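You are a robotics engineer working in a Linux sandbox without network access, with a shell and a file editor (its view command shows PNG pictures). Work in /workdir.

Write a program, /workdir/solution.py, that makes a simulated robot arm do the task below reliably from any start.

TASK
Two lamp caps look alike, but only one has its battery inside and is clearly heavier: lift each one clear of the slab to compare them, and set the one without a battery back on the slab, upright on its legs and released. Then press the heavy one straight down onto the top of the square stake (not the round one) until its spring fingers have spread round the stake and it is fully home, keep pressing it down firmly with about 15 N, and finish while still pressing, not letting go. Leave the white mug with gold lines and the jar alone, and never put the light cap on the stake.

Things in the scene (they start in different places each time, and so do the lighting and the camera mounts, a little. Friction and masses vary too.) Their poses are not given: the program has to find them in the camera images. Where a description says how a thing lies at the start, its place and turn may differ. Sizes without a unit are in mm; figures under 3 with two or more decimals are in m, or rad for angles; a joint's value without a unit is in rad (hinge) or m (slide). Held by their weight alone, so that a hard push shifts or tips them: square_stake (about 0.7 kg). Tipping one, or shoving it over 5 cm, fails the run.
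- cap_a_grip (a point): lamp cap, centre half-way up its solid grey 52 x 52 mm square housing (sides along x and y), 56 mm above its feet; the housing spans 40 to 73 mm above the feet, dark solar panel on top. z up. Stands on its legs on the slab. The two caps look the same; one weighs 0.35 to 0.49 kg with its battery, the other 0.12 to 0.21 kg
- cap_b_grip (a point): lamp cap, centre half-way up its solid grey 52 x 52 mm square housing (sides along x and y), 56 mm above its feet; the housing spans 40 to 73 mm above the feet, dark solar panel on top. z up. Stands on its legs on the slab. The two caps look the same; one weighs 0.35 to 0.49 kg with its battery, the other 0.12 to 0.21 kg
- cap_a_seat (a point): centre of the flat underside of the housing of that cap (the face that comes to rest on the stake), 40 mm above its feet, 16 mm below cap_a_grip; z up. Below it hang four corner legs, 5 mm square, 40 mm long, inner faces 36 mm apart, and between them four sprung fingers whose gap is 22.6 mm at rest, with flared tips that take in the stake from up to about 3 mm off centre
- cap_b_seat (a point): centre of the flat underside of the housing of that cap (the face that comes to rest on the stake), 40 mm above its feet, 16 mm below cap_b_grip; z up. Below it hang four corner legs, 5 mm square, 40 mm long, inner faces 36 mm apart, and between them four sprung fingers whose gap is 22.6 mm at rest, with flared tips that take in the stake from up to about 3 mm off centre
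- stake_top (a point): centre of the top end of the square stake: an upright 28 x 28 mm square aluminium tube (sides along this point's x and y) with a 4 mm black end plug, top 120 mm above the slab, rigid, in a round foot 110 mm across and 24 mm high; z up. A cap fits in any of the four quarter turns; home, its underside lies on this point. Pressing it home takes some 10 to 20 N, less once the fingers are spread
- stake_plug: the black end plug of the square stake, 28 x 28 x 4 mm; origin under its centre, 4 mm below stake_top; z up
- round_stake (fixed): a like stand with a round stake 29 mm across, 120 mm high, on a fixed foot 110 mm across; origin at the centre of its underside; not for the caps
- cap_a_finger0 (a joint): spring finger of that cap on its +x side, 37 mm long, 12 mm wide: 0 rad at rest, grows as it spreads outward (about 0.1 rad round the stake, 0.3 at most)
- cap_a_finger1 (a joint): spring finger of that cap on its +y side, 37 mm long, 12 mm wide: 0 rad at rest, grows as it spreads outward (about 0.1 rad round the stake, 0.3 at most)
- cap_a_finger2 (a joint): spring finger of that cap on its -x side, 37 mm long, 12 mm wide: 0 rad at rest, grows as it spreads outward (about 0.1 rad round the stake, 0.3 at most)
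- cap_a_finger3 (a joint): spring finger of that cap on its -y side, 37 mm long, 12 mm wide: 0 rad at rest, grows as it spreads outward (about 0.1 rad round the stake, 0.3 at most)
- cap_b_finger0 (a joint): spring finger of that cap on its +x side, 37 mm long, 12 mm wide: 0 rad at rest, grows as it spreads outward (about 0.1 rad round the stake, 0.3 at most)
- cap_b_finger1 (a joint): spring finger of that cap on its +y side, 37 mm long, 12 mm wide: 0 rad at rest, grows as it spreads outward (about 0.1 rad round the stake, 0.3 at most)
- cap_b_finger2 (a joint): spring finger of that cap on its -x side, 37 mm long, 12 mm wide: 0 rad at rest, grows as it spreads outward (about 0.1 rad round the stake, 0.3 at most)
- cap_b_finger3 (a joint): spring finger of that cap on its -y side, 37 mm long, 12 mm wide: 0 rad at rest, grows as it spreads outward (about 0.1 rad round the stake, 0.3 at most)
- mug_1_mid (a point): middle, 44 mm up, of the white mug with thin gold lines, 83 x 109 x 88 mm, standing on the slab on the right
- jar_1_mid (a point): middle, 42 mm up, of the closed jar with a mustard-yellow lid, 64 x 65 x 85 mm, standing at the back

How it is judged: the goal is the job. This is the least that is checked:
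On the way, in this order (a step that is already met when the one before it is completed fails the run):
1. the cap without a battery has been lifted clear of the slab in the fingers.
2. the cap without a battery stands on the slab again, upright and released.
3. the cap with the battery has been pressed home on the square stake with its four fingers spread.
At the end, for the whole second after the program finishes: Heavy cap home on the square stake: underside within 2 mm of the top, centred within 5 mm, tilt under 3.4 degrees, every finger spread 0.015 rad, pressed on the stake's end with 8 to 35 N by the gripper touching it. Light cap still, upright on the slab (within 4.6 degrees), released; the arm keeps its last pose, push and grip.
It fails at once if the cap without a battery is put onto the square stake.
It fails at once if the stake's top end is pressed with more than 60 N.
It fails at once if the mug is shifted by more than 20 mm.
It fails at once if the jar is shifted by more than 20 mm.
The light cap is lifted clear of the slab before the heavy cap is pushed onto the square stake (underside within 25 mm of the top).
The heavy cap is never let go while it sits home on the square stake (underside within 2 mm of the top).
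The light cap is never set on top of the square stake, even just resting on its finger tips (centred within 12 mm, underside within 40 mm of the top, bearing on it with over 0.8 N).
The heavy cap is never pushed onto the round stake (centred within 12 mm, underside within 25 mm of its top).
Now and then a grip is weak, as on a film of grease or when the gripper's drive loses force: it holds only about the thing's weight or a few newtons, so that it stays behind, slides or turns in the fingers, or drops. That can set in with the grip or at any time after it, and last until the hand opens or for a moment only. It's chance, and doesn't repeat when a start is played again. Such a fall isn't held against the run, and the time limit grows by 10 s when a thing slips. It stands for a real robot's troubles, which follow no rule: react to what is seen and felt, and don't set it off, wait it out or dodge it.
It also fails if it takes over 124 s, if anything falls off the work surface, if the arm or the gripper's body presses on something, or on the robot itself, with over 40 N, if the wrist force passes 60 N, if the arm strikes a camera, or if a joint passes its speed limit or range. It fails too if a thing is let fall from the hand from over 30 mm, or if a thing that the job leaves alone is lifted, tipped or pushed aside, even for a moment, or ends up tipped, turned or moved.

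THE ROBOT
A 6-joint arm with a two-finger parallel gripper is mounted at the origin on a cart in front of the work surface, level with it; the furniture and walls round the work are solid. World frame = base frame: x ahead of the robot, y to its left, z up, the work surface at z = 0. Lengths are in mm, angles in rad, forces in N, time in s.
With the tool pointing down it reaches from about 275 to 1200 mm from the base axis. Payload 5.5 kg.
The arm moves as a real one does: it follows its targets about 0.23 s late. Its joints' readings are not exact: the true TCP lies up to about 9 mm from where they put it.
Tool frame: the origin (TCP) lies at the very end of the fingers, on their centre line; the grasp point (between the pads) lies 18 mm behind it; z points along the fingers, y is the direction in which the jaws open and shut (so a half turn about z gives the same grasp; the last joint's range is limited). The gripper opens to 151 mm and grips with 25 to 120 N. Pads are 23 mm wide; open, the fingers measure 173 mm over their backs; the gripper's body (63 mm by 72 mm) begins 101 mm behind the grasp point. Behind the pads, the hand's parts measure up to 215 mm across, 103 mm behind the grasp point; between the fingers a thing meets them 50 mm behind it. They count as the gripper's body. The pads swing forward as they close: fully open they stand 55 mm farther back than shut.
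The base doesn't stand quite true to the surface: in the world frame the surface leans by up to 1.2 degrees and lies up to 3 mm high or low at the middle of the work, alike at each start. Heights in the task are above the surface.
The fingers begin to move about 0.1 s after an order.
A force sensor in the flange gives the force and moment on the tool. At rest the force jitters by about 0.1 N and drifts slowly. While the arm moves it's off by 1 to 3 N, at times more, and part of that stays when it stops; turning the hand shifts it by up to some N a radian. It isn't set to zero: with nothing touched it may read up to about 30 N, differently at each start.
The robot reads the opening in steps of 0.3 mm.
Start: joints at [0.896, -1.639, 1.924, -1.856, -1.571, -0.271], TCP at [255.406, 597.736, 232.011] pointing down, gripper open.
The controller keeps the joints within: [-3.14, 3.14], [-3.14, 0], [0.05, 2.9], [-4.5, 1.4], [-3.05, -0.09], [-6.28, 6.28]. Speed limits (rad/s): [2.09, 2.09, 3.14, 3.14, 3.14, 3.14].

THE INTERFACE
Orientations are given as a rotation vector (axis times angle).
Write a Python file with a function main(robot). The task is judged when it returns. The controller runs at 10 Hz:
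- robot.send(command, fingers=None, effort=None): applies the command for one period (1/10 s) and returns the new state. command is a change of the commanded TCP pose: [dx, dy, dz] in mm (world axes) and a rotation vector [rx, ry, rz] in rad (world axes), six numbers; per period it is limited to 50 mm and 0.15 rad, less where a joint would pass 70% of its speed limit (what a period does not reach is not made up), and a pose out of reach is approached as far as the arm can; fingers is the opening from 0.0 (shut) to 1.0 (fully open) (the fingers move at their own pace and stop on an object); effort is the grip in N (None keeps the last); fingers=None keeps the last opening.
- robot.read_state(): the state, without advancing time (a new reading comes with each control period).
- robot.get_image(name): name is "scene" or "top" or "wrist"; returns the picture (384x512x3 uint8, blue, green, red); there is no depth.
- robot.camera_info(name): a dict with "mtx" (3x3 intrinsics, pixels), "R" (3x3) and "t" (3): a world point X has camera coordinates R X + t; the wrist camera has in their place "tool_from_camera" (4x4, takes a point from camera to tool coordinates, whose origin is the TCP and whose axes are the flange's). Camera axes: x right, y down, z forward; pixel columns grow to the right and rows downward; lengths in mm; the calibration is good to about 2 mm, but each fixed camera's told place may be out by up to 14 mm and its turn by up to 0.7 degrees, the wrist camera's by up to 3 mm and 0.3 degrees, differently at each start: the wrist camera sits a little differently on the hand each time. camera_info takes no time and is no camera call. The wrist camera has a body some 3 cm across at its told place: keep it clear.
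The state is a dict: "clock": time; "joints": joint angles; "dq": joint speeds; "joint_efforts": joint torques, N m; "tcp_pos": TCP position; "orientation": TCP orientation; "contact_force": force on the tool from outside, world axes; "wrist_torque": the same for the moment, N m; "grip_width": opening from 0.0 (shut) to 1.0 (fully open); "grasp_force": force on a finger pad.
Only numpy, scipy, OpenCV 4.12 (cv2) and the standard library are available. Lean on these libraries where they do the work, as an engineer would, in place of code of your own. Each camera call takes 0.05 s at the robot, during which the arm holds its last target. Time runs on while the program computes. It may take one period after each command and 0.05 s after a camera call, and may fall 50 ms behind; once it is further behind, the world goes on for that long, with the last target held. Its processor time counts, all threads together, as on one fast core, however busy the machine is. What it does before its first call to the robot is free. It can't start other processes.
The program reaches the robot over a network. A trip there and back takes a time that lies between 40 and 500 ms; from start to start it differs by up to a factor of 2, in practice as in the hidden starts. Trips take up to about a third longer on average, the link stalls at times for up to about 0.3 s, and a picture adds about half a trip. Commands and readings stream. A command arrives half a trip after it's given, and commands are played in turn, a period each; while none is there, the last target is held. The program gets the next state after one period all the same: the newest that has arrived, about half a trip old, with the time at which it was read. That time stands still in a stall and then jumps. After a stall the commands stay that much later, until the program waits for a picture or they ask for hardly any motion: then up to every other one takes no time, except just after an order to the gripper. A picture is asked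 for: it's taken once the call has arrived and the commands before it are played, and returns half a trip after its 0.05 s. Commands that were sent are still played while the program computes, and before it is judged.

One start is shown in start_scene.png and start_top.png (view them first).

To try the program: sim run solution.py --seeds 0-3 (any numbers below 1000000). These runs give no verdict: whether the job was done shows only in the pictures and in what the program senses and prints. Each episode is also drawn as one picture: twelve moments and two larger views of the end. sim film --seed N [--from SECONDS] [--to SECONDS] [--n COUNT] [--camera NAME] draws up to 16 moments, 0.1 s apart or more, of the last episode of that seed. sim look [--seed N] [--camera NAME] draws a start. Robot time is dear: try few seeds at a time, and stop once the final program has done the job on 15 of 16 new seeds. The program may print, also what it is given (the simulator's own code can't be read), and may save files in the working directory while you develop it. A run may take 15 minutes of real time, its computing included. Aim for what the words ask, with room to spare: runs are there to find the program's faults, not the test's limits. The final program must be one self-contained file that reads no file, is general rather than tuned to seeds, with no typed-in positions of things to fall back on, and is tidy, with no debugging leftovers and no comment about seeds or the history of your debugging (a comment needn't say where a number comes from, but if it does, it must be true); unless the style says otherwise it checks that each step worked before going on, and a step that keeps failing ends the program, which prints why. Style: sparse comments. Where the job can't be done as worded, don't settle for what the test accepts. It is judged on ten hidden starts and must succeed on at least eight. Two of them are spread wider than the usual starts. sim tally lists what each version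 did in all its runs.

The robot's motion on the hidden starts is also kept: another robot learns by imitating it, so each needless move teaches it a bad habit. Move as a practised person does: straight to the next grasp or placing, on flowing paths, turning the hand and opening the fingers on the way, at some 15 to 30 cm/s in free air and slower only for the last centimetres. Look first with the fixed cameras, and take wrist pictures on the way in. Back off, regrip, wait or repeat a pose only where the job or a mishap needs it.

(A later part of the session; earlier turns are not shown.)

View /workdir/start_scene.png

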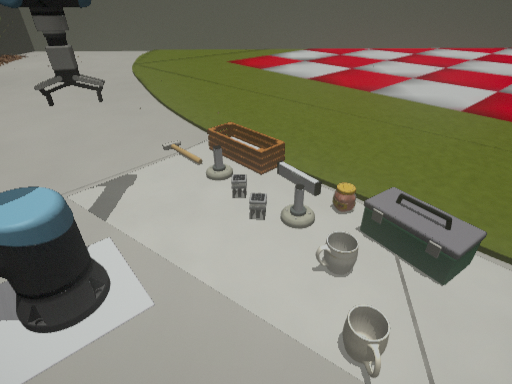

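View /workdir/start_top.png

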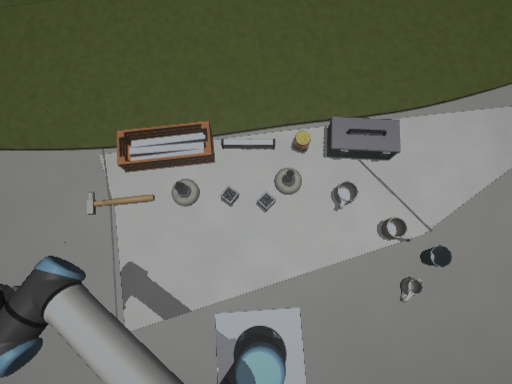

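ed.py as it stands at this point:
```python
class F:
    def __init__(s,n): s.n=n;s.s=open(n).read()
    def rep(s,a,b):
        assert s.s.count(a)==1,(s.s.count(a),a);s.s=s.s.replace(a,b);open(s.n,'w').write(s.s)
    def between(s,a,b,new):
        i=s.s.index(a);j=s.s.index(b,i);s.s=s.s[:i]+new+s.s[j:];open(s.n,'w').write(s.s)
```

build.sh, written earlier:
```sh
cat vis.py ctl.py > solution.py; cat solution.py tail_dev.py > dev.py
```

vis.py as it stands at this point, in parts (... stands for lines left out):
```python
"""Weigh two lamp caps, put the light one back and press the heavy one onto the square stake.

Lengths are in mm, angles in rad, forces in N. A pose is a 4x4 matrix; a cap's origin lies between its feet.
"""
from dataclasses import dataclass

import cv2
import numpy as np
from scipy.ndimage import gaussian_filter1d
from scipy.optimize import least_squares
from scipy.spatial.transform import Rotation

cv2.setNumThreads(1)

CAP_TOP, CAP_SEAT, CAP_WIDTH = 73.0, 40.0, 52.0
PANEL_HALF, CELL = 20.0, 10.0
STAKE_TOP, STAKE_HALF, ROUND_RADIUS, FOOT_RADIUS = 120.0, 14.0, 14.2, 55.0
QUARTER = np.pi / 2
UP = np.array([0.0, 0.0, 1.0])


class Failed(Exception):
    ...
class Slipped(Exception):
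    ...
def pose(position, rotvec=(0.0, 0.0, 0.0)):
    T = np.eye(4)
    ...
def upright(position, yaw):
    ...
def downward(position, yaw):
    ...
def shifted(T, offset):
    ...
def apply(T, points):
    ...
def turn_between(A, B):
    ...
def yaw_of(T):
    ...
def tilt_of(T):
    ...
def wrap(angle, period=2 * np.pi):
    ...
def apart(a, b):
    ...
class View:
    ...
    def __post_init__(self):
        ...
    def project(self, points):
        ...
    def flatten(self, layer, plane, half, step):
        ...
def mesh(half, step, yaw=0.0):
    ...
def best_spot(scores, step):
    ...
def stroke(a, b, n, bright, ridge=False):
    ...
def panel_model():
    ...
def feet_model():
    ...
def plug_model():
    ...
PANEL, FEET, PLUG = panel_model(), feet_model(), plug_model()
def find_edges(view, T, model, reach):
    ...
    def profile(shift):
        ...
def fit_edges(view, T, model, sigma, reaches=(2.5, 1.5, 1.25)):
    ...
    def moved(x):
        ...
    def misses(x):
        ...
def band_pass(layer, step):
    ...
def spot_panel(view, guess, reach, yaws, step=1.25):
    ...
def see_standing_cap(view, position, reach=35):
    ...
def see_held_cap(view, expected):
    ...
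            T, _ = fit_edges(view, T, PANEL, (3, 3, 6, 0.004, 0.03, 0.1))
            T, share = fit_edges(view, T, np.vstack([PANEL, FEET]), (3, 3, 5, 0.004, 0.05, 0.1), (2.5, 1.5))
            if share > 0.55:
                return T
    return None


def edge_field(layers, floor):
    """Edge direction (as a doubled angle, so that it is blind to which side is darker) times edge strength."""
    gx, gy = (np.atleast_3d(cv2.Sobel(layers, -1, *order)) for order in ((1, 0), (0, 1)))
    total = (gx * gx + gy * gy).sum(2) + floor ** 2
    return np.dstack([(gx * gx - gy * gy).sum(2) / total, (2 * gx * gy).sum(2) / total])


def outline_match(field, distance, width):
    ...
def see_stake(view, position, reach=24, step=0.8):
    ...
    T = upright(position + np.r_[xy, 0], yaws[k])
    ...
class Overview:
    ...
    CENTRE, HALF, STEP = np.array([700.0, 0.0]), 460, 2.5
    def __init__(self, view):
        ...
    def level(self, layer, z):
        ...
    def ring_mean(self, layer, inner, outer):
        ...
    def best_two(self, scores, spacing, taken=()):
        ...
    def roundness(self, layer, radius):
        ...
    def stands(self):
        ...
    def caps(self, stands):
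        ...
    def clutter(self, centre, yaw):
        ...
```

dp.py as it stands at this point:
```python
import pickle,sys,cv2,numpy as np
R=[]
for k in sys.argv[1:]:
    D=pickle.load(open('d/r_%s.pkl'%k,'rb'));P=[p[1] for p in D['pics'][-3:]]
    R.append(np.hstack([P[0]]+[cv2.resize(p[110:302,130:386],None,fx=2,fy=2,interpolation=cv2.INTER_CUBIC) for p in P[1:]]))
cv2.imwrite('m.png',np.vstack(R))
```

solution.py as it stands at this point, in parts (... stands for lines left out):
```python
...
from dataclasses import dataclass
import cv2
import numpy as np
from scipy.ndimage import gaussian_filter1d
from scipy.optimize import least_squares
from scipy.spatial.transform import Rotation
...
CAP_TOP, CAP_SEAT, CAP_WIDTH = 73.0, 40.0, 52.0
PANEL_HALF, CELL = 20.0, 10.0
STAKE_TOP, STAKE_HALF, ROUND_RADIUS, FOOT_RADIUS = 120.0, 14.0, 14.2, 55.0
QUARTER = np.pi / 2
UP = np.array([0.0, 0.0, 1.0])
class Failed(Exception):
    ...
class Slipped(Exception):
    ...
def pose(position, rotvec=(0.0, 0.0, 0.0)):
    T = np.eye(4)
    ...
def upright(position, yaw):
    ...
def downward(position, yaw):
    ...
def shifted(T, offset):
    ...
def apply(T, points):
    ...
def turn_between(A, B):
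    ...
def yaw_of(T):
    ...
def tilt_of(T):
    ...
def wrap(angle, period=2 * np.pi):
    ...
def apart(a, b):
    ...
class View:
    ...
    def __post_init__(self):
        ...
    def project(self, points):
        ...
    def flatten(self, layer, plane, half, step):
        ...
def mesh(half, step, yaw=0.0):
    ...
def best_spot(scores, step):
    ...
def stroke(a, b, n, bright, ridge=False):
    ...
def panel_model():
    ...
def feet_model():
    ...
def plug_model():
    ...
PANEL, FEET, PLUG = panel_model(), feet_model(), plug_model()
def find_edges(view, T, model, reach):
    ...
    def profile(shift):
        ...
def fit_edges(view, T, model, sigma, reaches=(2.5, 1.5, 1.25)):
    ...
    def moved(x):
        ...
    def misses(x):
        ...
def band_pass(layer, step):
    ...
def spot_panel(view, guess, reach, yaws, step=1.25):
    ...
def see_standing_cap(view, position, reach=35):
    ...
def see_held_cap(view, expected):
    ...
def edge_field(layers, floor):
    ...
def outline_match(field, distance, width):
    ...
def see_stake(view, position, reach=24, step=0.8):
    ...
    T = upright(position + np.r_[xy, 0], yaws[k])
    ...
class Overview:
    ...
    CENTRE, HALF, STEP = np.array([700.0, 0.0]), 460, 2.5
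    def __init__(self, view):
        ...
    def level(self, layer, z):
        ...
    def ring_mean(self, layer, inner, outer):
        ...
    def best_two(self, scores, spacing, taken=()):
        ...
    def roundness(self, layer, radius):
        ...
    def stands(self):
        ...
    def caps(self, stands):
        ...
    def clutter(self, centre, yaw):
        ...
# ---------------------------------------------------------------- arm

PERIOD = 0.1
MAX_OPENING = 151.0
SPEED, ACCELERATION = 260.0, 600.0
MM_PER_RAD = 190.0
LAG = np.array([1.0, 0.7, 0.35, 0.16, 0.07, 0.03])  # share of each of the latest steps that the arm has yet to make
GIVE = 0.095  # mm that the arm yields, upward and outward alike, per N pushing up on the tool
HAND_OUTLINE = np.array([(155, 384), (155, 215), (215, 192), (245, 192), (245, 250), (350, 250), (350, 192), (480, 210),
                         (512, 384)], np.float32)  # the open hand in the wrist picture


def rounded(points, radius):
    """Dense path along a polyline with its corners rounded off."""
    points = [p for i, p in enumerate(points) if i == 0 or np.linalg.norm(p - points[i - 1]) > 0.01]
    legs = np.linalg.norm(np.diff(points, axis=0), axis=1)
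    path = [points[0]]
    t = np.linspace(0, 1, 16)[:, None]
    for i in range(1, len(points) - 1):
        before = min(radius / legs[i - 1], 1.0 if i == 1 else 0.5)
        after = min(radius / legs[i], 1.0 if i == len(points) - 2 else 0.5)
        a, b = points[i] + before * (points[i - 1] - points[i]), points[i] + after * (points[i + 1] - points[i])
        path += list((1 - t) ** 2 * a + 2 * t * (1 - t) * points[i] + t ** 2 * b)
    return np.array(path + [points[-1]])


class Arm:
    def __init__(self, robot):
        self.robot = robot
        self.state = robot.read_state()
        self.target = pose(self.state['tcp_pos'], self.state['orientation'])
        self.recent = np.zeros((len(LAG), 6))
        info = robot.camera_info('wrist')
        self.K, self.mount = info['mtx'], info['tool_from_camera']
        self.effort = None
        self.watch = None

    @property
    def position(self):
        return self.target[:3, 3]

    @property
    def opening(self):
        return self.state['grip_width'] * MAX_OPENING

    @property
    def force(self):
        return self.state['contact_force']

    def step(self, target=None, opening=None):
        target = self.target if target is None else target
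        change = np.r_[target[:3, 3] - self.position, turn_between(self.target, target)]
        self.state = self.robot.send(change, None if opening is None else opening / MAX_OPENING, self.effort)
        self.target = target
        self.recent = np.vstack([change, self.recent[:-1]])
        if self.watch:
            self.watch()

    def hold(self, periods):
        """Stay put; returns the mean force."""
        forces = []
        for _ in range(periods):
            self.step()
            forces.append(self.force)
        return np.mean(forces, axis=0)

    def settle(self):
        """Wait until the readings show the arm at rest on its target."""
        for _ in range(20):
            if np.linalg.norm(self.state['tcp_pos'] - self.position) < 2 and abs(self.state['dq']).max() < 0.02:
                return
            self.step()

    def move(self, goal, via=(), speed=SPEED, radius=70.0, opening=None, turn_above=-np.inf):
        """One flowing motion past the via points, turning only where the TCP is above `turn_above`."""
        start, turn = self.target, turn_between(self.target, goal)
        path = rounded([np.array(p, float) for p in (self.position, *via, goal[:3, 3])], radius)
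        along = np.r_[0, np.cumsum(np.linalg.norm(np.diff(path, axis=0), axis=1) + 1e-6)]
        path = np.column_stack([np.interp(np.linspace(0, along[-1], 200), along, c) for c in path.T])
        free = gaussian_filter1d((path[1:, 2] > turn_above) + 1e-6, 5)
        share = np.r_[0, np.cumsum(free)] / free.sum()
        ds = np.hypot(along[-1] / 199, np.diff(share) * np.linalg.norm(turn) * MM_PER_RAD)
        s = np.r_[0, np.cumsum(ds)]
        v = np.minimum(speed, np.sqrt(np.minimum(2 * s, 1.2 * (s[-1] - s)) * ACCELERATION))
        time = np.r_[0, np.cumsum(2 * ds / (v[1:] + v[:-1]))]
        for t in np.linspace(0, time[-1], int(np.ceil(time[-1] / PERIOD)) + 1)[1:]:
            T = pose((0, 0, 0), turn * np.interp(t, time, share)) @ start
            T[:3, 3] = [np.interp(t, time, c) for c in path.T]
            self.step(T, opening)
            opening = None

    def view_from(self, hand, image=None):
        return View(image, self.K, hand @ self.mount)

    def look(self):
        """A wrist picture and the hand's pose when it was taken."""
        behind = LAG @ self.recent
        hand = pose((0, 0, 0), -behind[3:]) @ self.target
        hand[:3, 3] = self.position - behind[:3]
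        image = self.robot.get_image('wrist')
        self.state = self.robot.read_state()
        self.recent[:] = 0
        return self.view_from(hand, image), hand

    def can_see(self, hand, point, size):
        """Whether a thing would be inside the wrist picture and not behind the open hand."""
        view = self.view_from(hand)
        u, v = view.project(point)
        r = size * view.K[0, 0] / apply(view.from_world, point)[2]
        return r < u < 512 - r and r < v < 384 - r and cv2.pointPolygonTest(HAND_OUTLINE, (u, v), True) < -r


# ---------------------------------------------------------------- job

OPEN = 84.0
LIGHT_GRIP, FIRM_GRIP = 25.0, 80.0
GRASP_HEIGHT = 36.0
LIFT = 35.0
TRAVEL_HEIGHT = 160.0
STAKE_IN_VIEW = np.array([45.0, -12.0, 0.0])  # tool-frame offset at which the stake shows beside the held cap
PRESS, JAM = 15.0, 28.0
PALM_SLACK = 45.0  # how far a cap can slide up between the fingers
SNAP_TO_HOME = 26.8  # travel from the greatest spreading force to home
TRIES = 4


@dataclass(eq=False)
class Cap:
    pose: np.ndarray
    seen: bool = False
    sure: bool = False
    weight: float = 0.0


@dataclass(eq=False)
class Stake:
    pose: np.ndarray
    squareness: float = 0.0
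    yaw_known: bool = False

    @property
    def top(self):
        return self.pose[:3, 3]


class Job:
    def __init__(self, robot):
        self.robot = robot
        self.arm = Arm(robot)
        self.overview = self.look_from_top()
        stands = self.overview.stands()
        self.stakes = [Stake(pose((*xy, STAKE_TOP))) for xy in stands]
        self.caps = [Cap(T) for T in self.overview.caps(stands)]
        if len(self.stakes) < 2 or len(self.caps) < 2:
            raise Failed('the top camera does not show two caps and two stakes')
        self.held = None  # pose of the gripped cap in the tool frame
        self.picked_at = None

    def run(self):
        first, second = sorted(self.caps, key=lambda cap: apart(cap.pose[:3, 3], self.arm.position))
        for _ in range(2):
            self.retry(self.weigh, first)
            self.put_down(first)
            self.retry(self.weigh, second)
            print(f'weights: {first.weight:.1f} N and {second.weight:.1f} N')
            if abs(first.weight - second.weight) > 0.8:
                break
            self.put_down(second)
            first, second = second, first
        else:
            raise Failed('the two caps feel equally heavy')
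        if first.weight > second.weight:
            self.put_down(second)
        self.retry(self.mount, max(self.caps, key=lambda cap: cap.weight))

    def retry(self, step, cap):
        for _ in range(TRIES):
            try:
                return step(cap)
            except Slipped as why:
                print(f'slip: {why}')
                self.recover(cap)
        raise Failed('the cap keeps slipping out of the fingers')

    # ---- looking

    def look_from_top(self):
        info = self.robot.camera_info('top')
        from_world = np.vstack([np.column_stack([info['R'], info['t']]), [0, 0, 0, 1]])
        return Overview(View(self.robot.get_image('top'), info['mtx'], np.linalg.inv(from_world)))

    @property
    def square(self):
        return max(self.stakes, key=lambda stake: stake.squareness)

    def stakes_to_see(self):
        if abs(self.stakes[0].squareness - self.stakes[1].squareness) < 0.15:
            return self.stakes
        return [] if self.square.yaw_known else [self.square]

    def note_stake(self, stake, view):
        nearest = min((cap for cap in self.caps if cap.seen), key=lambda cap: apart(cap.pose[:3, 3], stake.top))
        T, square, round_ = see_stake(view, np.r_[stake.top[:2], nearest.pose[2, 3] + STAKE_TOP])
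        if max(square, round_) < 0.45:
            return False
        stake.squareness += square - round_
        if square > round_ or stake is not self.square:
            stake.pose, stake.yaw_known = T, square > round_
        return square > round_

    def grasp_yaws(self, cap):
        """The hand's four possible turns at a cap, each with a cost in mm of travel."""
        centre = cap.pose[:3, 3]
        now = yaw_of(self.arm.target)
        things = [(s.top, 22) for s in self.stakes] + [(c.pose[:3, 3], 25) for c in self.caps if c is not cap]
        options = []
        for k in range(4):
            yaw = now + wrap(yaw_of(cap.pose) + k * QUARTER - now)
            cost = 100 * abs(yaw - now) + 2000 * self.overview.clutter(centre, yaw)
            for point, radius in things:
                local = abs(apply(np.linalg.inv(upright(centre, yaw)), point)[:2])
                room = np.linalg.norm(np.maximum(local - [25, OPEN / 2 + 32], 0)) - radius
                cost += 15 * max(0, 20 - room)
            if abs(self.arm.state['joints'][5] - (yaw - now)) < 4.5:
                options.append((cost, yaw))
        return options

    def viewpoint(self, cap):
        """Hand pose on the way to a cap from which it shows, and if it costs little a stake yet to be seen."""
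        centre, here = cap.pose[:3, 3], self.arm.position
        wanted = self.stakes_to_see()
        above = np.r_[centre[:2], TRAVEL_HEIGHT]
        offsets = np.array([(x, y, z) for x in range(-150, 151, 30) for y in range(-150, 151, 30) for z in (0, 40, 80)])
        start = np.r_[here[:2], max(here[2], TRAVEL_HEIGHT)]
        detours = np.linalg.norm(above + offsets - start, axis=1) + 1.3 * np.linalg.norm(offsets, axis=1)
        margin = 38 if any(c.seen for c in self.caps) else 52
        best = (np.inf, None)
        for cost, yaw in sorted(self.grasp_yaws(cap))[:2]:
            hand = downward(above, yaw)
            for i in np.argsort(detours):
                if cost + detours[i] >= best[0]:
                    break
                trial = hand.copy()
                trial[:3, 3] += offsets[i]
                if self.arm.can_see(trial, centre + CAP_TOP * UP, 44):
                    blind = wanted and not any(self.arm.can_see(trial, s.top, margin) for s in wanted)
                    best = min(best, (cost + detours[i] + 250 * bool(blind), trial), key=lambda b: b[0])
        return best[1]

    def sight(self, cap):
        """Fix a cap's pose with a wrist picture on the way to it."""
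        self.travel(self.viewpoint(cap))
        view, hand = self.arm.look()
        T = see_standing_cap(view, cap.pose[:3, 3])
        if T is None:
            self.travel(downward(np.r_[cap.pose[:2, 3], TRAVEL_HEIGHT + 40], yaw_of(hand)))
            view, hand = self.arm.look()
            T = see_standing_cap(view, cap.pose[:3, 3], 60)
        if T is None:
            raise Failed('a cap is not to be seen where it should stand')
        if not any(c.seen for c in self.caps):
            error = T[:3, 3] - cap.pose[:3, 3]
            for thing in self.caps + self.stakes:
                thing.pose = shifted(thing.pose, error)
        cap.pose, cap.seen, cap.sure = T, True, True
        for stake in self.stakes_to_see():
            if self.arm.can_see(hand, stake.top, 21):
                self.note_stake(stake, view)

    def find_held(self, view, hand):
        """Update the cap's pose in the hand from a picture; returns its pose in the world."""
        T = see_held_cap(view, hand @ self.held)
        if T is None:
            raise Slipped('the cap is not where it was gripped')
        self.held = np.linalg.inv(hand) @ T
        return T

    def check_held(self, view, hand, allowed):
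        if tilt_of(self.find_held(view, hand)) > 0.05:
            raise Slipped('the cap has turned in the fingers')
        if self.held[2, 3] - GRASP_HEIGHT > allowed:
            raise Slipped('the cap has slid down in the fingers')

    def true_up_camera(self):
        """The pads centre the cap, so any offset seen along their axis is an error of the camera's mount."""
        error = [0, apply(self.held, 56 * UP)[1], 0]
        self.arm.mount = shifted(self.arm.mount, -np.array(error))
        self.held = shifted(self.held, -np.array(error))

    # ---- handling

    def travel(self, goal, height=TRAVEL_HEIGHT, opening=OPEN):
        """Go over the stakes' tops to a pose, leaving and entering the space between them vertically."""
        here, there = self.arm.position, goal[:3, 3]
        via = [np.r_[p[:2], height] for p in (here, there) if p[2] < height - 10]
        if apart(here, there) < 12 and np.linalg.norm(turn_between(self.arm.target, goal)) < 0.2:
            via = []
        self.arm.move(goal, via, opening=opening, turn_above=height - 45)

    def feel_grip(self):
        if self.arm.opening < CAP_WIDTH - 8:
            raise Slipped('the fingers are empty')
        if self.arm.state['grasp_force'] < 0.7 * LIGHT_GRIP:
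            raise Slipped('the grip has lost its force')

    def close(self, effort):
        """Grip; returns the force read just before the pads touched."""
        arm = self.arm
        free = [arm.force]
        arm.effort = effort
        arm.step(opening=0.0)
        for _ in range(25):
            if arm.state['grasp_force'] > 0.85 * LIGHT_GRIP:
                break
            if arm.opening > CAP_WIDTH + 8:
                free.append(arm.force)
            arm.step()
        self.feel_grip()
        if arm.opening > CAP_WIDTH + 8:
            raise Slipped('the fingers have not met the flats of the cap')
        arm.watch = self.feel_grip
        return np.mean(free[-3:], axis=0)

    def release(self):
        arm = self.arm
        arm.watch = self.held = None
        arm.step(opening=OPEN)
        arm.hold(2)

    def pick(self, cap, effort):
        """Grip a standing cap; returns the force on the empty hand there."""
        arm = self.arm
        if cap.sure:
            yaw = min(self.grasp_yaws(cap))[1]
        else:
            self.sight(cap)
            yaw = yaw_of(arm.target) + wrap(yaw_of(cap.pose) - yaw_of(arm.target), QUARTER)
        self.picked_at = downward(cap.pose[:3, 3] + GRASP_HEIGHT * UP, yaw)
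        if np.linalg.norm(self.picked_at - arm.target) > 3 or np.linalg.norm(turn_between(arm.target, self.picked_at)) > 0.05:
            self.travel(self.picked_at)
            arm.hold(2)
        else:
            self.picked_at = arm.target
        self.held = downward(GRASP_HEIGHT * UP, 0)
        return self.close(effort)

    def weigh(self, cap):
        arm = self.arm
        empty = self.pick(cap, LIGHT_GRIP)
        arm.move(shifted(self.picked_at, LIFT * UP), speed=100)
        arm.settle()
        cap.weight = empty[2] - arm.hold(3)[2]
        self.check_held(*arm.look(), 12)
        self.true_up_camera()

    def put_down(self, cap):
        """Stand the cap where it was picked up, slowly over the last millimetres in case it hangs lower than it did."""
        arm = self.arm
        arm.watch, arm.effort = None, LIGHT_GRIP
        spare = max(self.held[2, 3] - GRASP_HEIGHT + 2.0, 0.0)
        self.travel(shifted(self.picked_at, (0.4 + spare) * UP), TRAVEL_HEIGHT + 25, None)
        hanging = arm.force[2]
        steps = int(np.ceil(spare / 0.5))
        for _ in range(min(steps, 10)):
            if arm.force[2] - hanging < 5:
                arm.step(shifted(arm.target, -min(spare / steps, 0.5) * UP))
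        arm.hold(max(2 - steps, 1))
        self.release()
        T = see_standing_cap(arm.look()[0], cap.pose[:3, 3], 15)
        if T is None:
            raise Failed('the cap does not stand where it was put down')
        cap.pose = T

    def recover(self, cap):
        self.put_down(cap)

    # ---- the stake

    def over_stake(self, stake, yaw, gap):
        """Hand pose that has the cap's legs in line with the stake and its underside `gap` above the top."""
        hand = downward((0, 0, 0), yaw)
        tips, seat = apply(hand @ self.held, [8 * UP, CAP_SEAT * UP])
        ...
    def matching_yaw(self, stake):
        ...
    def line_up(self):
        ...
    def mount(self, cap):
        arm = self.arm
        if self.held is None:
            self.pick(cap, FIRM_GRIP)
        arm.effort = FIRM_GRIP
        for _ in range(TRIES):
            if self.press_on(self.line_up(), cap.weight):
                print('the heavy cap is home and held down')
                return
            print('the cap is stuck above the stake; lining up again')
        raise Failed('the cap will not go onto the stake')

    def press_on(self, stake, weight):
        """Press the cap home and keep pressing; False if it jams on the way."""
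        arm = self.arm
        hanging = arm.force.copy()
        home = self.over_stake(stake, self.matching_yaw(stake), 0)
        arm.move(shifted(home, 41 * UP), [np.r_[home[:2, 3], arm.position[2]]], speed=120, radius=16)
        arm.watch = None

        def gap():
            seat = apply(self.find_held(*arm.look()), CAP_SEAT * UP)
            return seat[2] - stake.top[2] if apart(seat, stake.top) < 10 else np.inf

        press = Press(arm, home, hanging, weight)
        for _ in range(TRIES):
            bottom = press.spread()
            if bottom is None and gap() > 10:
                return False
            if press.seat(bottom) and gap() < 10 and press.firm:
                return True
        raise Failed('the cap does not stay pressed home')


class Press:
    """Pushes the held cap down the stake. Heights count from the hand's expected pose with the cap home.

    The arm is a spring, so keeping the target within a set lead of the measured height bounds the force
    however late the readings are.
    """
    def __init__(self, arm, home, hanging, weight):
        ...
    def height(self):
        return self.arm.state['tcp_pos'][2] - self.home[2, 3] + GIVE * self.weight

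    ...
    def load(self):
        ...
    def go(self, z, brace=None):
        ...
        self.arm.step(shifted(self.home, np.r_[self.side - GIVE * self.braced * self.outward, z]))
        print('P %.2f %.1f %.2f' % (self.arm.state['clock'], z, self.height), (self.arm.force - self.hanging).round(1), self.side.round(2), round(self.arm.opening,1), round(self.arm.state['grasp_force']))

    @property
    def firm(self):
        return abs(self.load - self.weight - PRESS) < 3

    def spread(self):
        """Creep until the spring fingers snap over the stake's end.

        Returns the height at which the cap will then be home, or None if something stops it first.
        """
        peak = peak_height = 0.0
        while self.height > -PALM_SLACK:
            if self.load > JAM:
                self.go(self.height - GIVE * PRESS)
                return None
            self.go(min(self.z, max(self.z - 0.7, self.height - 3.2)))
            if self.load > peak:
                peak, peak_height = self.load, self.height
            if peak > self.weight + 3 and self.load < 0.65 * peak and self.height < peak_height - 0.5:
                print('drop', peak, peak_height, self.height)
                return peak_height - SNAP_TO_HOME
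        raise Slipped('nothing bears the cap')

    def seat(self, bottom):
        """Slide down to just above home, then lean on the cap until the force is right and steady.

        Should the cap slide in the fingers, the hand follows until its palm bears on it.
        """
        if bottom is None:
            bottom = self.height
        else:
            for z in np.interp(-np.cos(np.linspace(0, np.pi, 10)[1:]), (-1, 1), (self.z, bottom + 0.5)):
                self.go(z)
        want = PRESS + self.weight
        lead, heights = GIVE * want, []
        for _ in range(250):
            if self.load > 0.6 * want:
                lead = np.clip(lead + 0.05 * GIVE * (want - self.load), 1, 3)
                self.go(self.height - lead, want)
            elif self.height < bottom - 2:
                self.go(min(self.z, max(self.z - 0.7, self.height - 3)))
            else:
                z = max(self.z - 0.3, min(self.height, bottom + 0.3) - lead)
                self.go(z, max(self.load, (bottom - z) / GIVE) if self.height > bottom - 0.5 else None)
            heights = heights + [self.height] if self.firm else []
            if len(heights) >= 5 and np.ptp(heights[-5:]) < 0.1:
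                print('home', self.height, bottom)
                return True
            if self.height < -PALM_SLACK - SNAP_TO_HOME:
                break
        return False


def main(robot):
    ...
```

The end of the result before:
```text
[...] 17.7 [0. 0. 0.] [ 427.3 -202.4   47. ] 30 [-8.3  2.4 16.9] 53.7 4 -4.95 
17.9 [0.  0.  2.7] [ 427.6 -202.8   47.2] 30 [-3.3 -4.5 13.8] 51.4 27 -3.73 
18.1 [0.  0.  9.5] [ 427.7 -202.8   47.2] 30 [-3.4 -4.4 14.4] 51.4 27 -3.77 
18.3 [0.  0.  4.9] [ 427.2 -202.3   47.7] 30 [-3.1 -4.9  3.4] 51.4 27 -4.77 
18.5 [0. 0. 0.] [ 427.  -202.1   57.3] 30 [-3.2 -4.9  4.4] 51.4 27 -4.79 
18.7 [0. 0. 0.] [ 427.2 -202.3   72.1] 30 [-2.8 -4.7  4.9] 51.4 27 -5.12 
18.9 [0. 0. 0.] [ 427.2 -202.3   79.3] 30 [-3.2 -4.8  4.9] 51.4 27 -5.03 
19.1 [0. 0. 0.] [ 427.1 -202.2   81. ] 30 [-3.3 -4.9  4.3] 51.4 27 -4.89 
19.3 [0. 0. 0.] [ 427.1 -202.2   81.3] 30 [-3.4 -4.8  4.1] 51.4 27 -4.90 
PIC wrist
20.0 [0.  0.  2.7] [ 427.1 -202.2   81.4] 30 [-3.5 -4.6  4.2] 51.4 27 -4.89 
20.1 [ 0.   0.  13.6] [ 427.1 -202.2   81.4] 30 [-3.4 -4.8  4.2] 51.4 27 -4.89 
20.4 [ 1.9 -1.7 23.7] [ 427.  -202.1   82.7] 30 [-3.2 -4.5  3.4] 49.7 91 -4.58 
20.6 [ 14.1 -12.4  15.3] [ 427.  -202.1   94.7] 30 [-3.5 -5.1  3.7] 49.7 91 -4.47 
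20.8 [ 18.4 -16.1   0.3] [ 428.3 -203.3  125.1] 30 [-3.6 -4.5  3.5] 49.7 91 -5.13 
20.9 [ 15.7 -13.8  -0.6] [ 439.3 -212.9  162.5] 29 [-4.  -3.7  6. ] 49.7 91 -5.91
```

```bash
cd /workdir; python3 - <<'E'
from ed import F
v=F('vis.py')
v.rep("def edge_field(",'''def box(x, y, z):
    return np.array([(a, b, c) for a in x for b in y for c in z], float)


def sketch_cap(view, T, corner, size):
    """Log-brightness drawing of a cap, as it would appear in a square of the picture."""
    thin = [(apply(upright((0, 0, 0), k * QUARTER), part), -1.5) for k in range(4)
            for part in (box((18, 23), (18, 23), (0, CAP_SEAT)), box((11.3, 14.5), (-6, 6), (3, CAP_SEAT)))]
    housing = [(box((-26, 26), (-26, 26), (CAP_SEAT, CAP_TOP)), -0.4)]
    eye = apply(np.linalg.inv(T), view.camera[:3, 3])[2]
    parts = housing + thin if eye < CAP_SEAT else thin + housing
    if eye > CAP_TOP:
        parts.append((box((-PANEL_HALF, PANEL_HALF), (-PANEL_HALF, PANEL_HALF), (CAP_TOP,)), -1.1))
    canvas = np.zeros((3 * size, 3 * size), np.float32)
    for corners, shade in parts:
        pixels = np.round((view.project(apply(T, corners)) - corner) * 3 + 1).astype(np.int32)
        cv2.fillConvexPoly(canvas, cv2.convexHull(pixels), shade)
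    return cv2.resize(canvas, (size, size), interpolation=cv2.INTER_AREA)


def toppled(spot, yaw, quarters):
    """Pose of a cap with its housing over a spot, tipped by one or two quarter turns toward the direction `yaw`."""
    rest = CAP_WIDTH / 2 if quarters == 1 else CAP_TOP - CAP_MIDDLE
    return upright(spot + rest * UP, yaw) @ pose((0, 0, 0), (0, quarters * QUARTER, 0)) @ pose(-CAP_MIDDLE * UP)


def see_toppled_cap(view, spot):
    """Pose of a cap lying on its side or on its top near a spot on the slab, or None."""
    def detail(layer):
        return cv2.GaussianBlur(layer, (0, 0), 1.0) - cv2.GaussianBlur(layer, (0, 0), 5.0)

    picture, size = detail(np.log(view.grey + 10)), 111
    options = [(1, yaw) for yaw in np.radians(np.arange(0, 360, 8))] + [(2, yaw) for yaw in np.radians(np.arange(0, 90, 8))]
    for reach in (40, 6):
        centre = np.round(view.project(spot + 30 * UP))
        window = cv2.getRectSubPix(picture, (size + 2 * reach,) * 2, tuple(centre))
        sketches = [detail(sketch_cap(view, toppled(spot, yaw, quarters), centre - size // 2, size))
                    for quarters, yaw in options]
        k, shift, score = best_spot(np.array([cv2.matchTemplate(window, s, cv2.TM_CCOEFF_NORMED) for s in sketches]), 1)
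        ray = view.camera[:3, :3] @ np.linalg.solve(view.K, np.r_[view.project(spot + 30 * UP) + shift, 1])
        spot = view.camera[:3, 3] + ray * (spot[2] + 30 - view.camera[2, 3]) / ray[2] - 30 * UP
        quarters, yaw = options[k]
        options = [(quarters, yaw + turn) for turn in np.radians(np.arange(-10, 11, 2))]
    print('toppled', spot, quarters, yaw, score)
    return toppled(spot, yaw, quarters) if score > 0.5 else None


def edge_field(''')
v.rep("CAP_TOP, CAP_SEAT, CAP_WIDTH = 73.0, 40.0, 52.0","CAP_TOP, CAP_MIDDLE, CAP_SEAT, CAP_WIDTH = 73.0, 56.0, 40.0, 52.0")
v.s+='''
    def newcomer(self, earlier, taken):
        """Where something has turned up since an earlier picture, away from the taken places, or None."""
        changed = cv2.dilate((abs(self.shade - earlier.shade) > 0.15).astype(np.float32), np.ones((3, 3)))
        busy = np.linalg.norm(edge_field(self.shade, 0.8), axis=2)
        _, xy, score = self.best_two(self.ring_mean(self.level(changed * busy, 30), 0, 35)[None], 50, taken)[0]
        print('newcomer', xy, score)
        return xy if score > 0.15 else None

    def occupied(self):
        """Points of the work area where there seems to be more than bare slab."""
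        busy = self.ring_mean(self.level(self.speckle, 50), 0, 14) > 0.3
        mask = (busy | (self.level(self.tint, 50) > 0.5))[::4, ::4]
        return np.dstack(mesh(self.HALF, self.STEP))[::4, ::4][mask] + self.CENTRE
'''
v.rep("def box(","def box(")

c=F('ctl.py')
c.rep("GIVE = 0.095","GIVE = 0.087")
c.rep("""        press = Press(arm, home, hanging, weight)
        for _ in range(TRIES):
            bottom = press.spread()
            if bottom is None and gap() > 10:
                return False
            if press.seat(bottom) and gap() < 10 and press.firm:
                return True
""","""        press = Press(arm, home, hanging, weight)
        spread = False
        for _ in range(TRIES):
            bottom = None if spread else press.spread()
            if bottom is None and not spread and gap() > 10:
                return False
            press.seat(bottom)
            spread = gap() < 10
            if spread and abs(press.push - PRESS) < 4:
                return True
""")
c.between("    @property\n    def firm","    def spread",'''    @property
    def push(self):
        return self.load - self.weight

''')
c.between("        lead, heights = GIVE","def main",'''        lead, readings = GIVE * want, deque(maxlen=4)
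        for _ in range(250):
            if self.load > 0.6 * want:
                self.go(self.height - lead, lead / GIVE)
            elif self.height < bottom - 2:
                self.go(min(self.z, max(self.z - 0.7, self.height - 3)))
            else:
                z = max(self.z - 0.3, min(self.height, bottom + 0.2) - lead)
                self.go(z, max(self.load, (bottom - z) / GIVE) if self.height > bottom - 0.5 else None)
            if not readings or self.arm.state['clock'] > readings[-1][0]:
                readings.append((self.arm.state['clock'], self.push, self.height))
            if len(readings) == 4 and self.load > 0.6 * want and np.all(np.ptp(readings, axis=0)[1:] < (1.2, 0.1)):
                if abs(self.push - PRESS) < 2:
                    print('home', self.height, bottom)
                    return
                lead = np.clip(lead + 0.1 * GIVE * (PRESS - self.push), 1, 3)
            if self.height < -PALM_SLACK - SNAP_TO_HOME:
                break
        raise Failed('the push on the cap will not settle')


''')
c.rep("self.home[2, 3] + GIVE * self.weight","self.home[2, 3] + GIVE * self.weight")
v.rep("from dataclasses","from collections import deque\nfrom dataclasses")

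c.rep("        self.overview = self.look_from_top()\n","        self.start = self.arm.target\n        self.overview = self.look_from_top()\n        self.top_error = None\n")
c.rep("""        if not any(c.seen for c in self.caps):
            error = T[:3, 3] - cap.pose[:3, 3]
            for thing in self.caps + self.stakes:
                thing.pose = shifted(thing.pose, error)
""","""        if self.top_error is None:
            self.top_error = T[:3, 3] - cap.pose[:3, 3]
            for thing in self.caps + self.stakes:
                thing.pose = shifted(thing.pose, self.top_error)
""")
c.rep("38 if any(c.seen for c in self.caps) else 52","52 if self.top_error is None else 38")
c.rep("self.overview.clutter(centre, yaw)","self.overview.clutter(centre - (0 if self.top_error is None else self.top_error), yaw)")
c.rep("    seen: bool = False\n    sure: bool = False\n","    seen: bool = False\n")
c.rep("cap.pose, cap.seen, cap.sure = T, True, True","cap.pose, cap.seen = T, True")
c.rep("if cap.sure:","if cap.seen:")
c.rep("apply(self.held, 56 * UP)","apply(self.held, CAP_MIDDLE * UP)")
c.between("    def put_down(","    # ---- the stake",'''    def land(self, goal, doubt, height):
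        """Lower the held cap to the hand pose `goal`, feeling for the slab over the last `doubt` mm, and let go."""
        arm = self.arm
        arm.watch, arm.effort = None, LIGHT_GRIP
        self.travel(shifted(goal, doubt * UP), height, None)
        hanging = arm.force[2]
        steps = int(np.ceil(doubt / 0.5))
        for _ in range(steps):
            if arm.force[2] - hanging > 6:
                break
            arm.step(shifted(arm.target, -doubt / steps * UP))
        arm.hold(max(2 - steps, 1))
        self.release()

    def put_down(self, cap):
        """Stand the cap where it was picked up, allowing for it hanging lower than it did."""
        lowest = apply(self.held, box((-23, 23), (-23, 23), (0,)))[:, 2].max()
        spare = max(lowest - GRASP_HEIGHT + 1.5, 0.0)
        doubt = min(spare, 5.0)
        self.land(shifted(self.picked_at, (0.4 + spare - doubt) * UP), doubt, TRAVEL_HEIGHT + 25)
        if not self.stands_near(cap, cap.pose[:3, 3], 15):
            self.find_again(cap)

    # ---- mishaps

    def stands_near(self, cap, spot, reach, view=None):
        T = see_standing_cap(view or self.arm.look()[0], spot, reach)
        if T is None or any(apart(T[:3, 3], other.pose[:3, 3]) < 30 for other in self.caps if other is not cap):
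            return False
        cap.pose = T
        return True

    def recover(self, cap):
        """After a slip, get to where the cap stands upright in a known place and the hand is open."""
        arm = self.arm
        arm.watch = None
        if CAP_WIDTH - 8 < arm.opening < CAP_WIDTH + 8:
            return self.put_down(cap)
        self.release()
        if apart(arm.state['tcp_pos'], self.picked_at[:3, 3]) > 60:
            return self.find_again(cap, far=True)
        if arm.position[2] < 100:
            arm.hold(3)
            if self.stands_near(cap, cap.pose[:3, 3], 20):
                return
        self.find_again(cap)

    def find_again(self, cap, far=False):
        """Find a cap that has fallen, and stand it up if it has toppled."""
        arm = self.arm
        spot, occupied = cap.pose[:3, 3], None
        for _ in range(7):
            if far:
                self.travel(self.start, opening=MAX_OPENING)
                arm.hold(2)
                now = self.look_from_top()
                taken = [t.pose[:3, 3] - self.top_error for t in self.caps + self.stakes if t is not cap]
                xy = now.newcomer(self.overview, taken)
                if xy is None:
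                    raise Failed('the fallen cap is nowhere to be seen')
                spot, cap.weight = np.r_[xy + self.top_error[:2], spot[2]], None
                occupied = now.occupied() + self.top_error[:2]
                occupied = occupied[np.linalg.norm(occupied - spot[:2], axis=1) > 70]
            hand = downward(spot + 190 * UP, yaw_of(arm.target))
            self.travel(shifted(hand, -hand[:3, :3] @ STAKE_IN_VIEW))
            arm.hold(1)
            view = arm.look()[0]
            if self.stands_near(cap, spot, 45, view):
                return
            T = see_toppled_cap(view, spot)
            far = T is None
            if far:
                continue
            if occupied is None:
                occupied = self.overview.occupied() + self.top_error[:2]
                occupied = occupied[np.linalg.norm(occupied - cap.pose[:2, 3], axis=1) > 70]
            try:
                spot = self.tip_up(T, spot[2], Room(occupied, self.stakes, [c for c in self.caps if c is not cap]))
            except Slipped as why:
                print(f'slip: {why}')
                self.release()
                far = True
        raise Failed('the fallen cap cannot be stood up')

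    def tip_up(self, T, slab, room):
        """Turn a toppled cap a quarter toward upright or, if the hand has no room to lean, move it to where it has.

        The hand grips leaning 45 degrees one way and puts down leaning 45 degrees the other. Returns the new spot.
        """
        arm = self.arm
        spot = np.r_[apply(T, CAP_MIDDLE * UP)[:2], slab]
        on_side = abs(T[2, 2]) < 0.5
        headings = [np.arctan2(T[1, 2], T[0, 2])] if on_side else yaw_of(T) + QUARTER * np.arange(4)
        for lean in (QUARTER / 2, 0.0):
            grips = [(heading, flip) for heading in headings for flip in (0, np.pi)]
            heading, flip = max(grips, key=lambda g: min(room.gap(leaning(spot, g[0], lean, g[1])), 25)
                                - np.linalg.norm(turn_between(arm.target, leaning(spot, g[0], lean, g[1]))))
            grip = leaning(spot, heading, lean, flip)
            if room.gap(grip) > (8 if lean else -8):
                break
        else:
            raise Failed('the fallen cap lies too close to something else to be gripped')
        bench, facing = room.bench(spot, heading, flip)
        self.travel(grip)
        arm.hold(2)
        self.close(FIRM_GRIP)
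        goal = leaning(bench - 4 * UP, facing, -lean, flip)
        self.travel(shifted(goal, 20 * UP), TRAVEL_HEIGHT + 55, None)
        self.land(goal, 11.0, 0)
        arm.hold(2)
        return bench

''')
c.rep("class Job:",'''def leaning(spot, heading, lean, flip):
    """Hand pose for gripping a cap that is toppled at a spot, the wrist leaning toward `heading`."""
    height = CAP_WIDTH / 2 if lean >= 0 else 0.0
    return (upright(spot + height * UP, heading) @ pose((0, 0, 0), (0, lean, 0)) @ downward((0, 0, 0), flip)
            @ pose(GRASP_POINT * UP))


class Room:
    """What stands about on the slab, as upright cylinders, against the hand as spheres in the tool frame."""
    HAND = np.array([(0, 48, -20, 14), (0, -48, -20, 14), (0, 52, -65, 26), (0, -52, -65, 26), (0, 30, -110, 36),
                     (0, -30, -110, 36), (0, 0, -165, 48), (80, -25, -223, 28), (0, 0, -260, 65)], float)

    def __init__(self, occupied, stakes, caps):
        known = [(*s.top[:2], 20, STAKE_TOP + 8) for s in stakes] + [(*s.top[:2], FOOT_RADIUS, 28) for s in stakes]
        known += [(*c.pose[:2, 3], 36, CAP_TOP + 8) for c in caps]
        other = occupied[cdist(occupied, np.array(known)[:, :2]).min(1) > 70]
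        self.things = np.vstack([known, np.column_stack([other, np.zeros(len(other)), np.full(len(other), 120)])])

    def gap(self, hand, spheres=HAND):
        centres = apply(hand, spheres[:, :3])
        across = np.maximum(cdist(centres[:, :2], self.things[:, :2]) - self.things[:, 2], 0)
        above = np.maximum(centres[:, 2:] - self.things[:, 3], 0)
        wrist_reach = np.linalg.norm(apply(hand, -400 * UP)[:2])
        return min((np.hypot(across, above) - spheres[:, 3:]).min(), wrist_reach - 350)

    def bench(self, spot, heading, flip):
        """The nearest place and heading with room for the cap and for the hand leaning either way."""
        spheres = np.vstack([self.HAND, (0, 0, -GRASP_POINT, 60)])
        places = [spot] + [np.array([x, y, spot[2]]) for x in range(400, 601, 50) for y in range(-250, 251, 50)]

        def merit(option):
            place, facing = option
            gap = min(self.gap(leaning(place, facing, lean, flip), spheres) for lean in (QUARTER / 2, -QUARTER / 2))
            return min(gap, 25) - 0.01 * apart(place, spot) - 2 * abs(facing - heading)

        return max(((place, heading + turn) for place in places for turn in np.radians(np.arange(-90, 91, 30))), key=merit)


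class Job:''')
c.rep("GRASP_HEIGHT = 36.0\n","GRASP_POINT = 18.0\nGRASP_HEIGHT = 36.0\n")
c.rep("    height = CAP_WIDTH / 2 if lean >= 0 else 0.0\n","")
c.rep("upright(spot + height * UP, heading)","upright(spot + CAP_WIDTH / 2 * UP, heading)")
c.rep("        goal = leaning(bench - 4 * UP, facing, -lean, flip)\n","        rise = CAP_MIDDLE - CAP_WIDTH / 2 if on_side and lean else 0.0\n        goal = leaning(bench + (rise - 5) * UP, facing, -lean, flip)\n")
v.rep("from scipy.spatial.transform","from scipy.spatial.distance import cdist\nfrom scipy.spatial.transform")
c.rep("""        if self.held is None:
            self.pick(cap, FIRM_GRIP)
""","""        if cap.weight is None:
            self.weigh(cap)
            if cap.weight < self.light_weight + 0.8:
                self.put_down(cap)
                raise Failed('the cap found after the fall is not the heavy one')
        elif self.held is None:
            self.pick(cap, FIRM_GRIP)
""")
c.between("    def run(self):","    def retry",'''    def run(self):
        first, second = sorted(self.caps, key=lambda cap: apart(cap.pose[:3, 3], self.arm.position))
        for _ in range(2):
            weights = [self.retry(self.weigh, first)]
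            self.put_down(first)
            weights.append(self.retry(self.weigh, second))
            print('weights: {:.1f} N and {:.1f} N'.format(*weights))
            if np.ptp(weights) > 0.8:
                break
            self.put_down(second)
            first, second = second, first
        else:
            raise Failed('the two caps feel equally heavy')
        self.light_weight = min(weights)
        if weights[0] > weights[1]:
            self.put_down(second)
        self.retry(self.mount, (first, second)[np.argmax(weights)])

''')
c.rep("        self.true_up_camera()\n","        self.true_up_camera()\n        return cap.weight\n")
c.rep("    weight: float = 0.0","    weight: float | None = None")
c.rep("        self.picked_at = None\n","        self.picked_at = None\n        self.light_weight = None\n")
E
sh build.sh
cat > t_drop.py <<'E'
import pickle,sys,time
from solution import *
np.set_printoptions(precision=2,suppress=True,linewidth=200)
L=[]
for k in ('251873','320877','546956'):
    D=pickle.load(open('d/r_%s.pkl'%k,'rb'));cam=D['cam']['top']
    W=np.linalg.inv(np.vstack([np.column_stack([cam['R'],cam['t']]),[0,0,0,1]]))
    a=Overview(View(D['pics'][0][1],cam['mtx'],W));b=Overview(View(D['pics'][-2][1],cam['mtx'],W))
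    st=a.stands();print(st,[c[:2,3] for c in a.caps(st)]);xy=b.newcomer(a,st)
    im=b.view.image.copy()
    for p in b.view.project(np.c_[b.occupied(),np.full(len(b.occupied()),50)]):cv2.circle(im,(int(p[0]),int(p[1])),0,(0,0,255))
    cv2.circle(im,tuple(int(x) for x in b.view.project(np.r_[xy,30])),12,(0,255,0));L.append(im)
D=pickle.load(open('d/r_251873.pkl','rb'));_,im,s,_=D['pics'][-3]
v=View(im,D['cam']['wrist']['mtx'],pose(s['tcp_pos'],s['orientation'])@D['cam']['wrist']['tool_from_camera'])
for sp in ([590,30,4.],[575,45,4.],[480,350,4.]):
    t=time.time();T=see_toppled_cap(v,np.array(sp));print(time.time()-t)
cv2.imwrite('m.png',np.hstack(L))
E
python3 t_drop.py
```

View /workdir/m.png

```text
[array([522.5, -80. ]), array([585. , 227.5])] [array([ 392.5, -205. ]), array([515., 125.])]
newcomer [582.5  30. ] 0.7642192
[array([520., -20.]), array([640., 180.])] [array([ 600., -255.]), array([437.5, 242.5])]
newcomer [ 617.5 -310. ] 0.7609054
[array([595. ,  82.5]), array([707.5, -25. ])] [array([482.5,  -5. ]), array([527.5, 185. ])]
newcomer [542.5 155. ] 0.66101223
toppled [586.07  28.07   4.  ] 2 0.4537856055185257 0.59637207
0.26469898223876953
toppled [585.57  27.62   4.  ] 2 0.4537856055185257 0.60180753
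0.2889113426208496
toppled [539.9  388.61   4.  ] 1 4.363323129985823 0.25399378
0.28574275970458984
```

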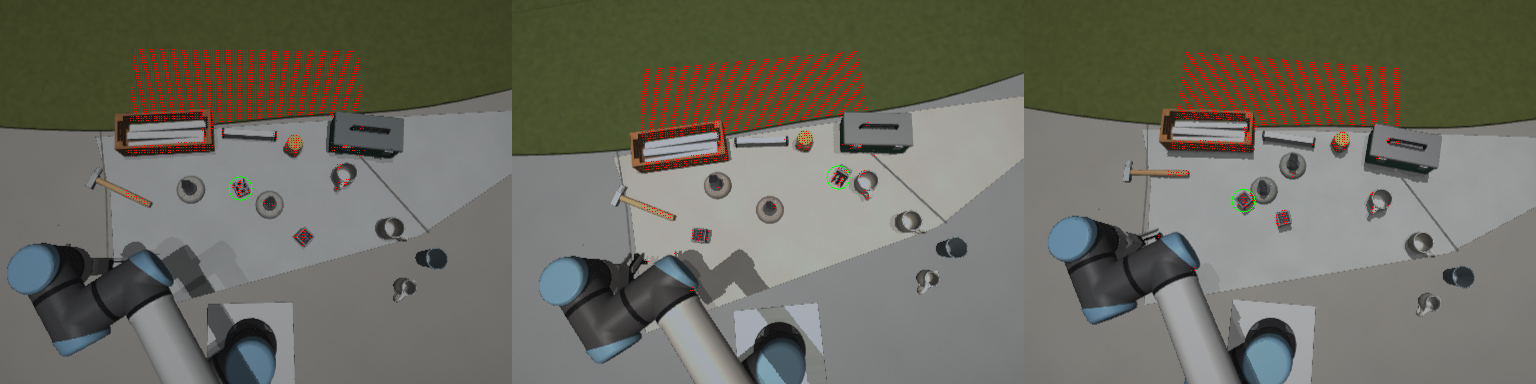

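```bash
cd /workdir; python3 - <<'E'
from ed import F
v=F('vis.py')
v.rep("0, 14) > 0.3","0, 14) > 0.22");v.rep("if score > 0.5 else None","if score > 0.42 else None")
E
sh build.sh
cat > exp_drop.py <<'E'

_send = _Rec.send
_d = dict(n=0)
def send(s, c, f=None, e=None):
    if s.log and (_d['n'] or (s.log[-1]['grasp_force'] > 60 and s.log[-1]['tcp_pos'][2] > 170)):
        _d['n'] += 1
        if _d['n'] == 1: f = 60 / 151; print('DROP')
    st = _send(s, c, f, e)
    if 0 < _d['n'] <= 12 and st['grip_width'] > 0.36 and 'shut' not in _d: _d['shut'] = 1; st = _send(s, np.zeros(6), 0.0, e)
    if 0 < _d['n'] <= 25 and st['grip_width'] > 44 / 151 and f is None: st = dict(st, grasp_force=80.0)
    return st
_Rec.send = send
E
cat dev.py exp_drop.py > e2.py; sim run e2.py --seeds 7-9 | grep -v '^    P'
```

```text
seed 7: ran (97.77 s, 1.06 s of it while the program computed)
  peaks (forces smoothed over 0.04 s; joint_speed as a share of its limit): {'wrist_N': 33.01, 'joint_speed': 0.51}
  printed:
    weights: 4.3 N and 1.6 N
    DROP
    slip: the cap is not where it was gripped
    newcomer [407.5  47.5] 0.6669998
    toppled [383.539  57.076   4.034] 1 2.652900463031381 0.6465532
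    toppled [401.901 147.037   4.034] 1 2.129301687433082 0.6933339
    slip: the cap has turned in the fingers
    drop 12.459330007982405 26.698360568362038 25.06802259274969
    Stopped: the push on the cap will not settle
    key 251873
seed 8: ran (41.7 s, 0.18 s of it while the program computed)
  peaks (forces smoothed over 0.04 s; joint_speed as a share of its limit): {'wrist_N': 14.03, 'joint_speed': 0.27}
  printed:
    weights: 1.8 N and 4.3 N
    DROP
    slip: the fingers are empty
    newcomer [ 625. -120.] 0.7148355
    drop 11.693432210208986 25.2704438650548 24.003067524622224
    home -1.6281953437724324 -1.5295561349451994
    the heavy cap is home and held down
    key 320877
seed 9: ran (60.57 s, 0.44 s of it while the program computed)
  peaks (forces smoothed over 0.04 s; joint_speed as a share of its limit): {'wrist_N': 44.77, 'joint_speed': 0.33}
  printed:
    weights: 4.6 N and 2.0 N
    DROP
    slip: the fingers are empty
    newcomer [ 657.5 -217.5] 0.72697544
    toppled [ 648.869 -216.501    3.674] 1 1.6057029118347832 0.6549584
    drop 11.506729746141353 26.138885301799036 24.57814148090091
    home -1.0070015280963664 -0.661114698200965
    the heavy cap is home and held down
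    key 546956
seed 7 drawn, picture: /workdir/pics/film_20_7.png
seed 8 drawn, picture: /workdir/pics/film_20_8.png
seed 9 drawn, picture: /workdir/pics/film_20_9.png
3 run
```

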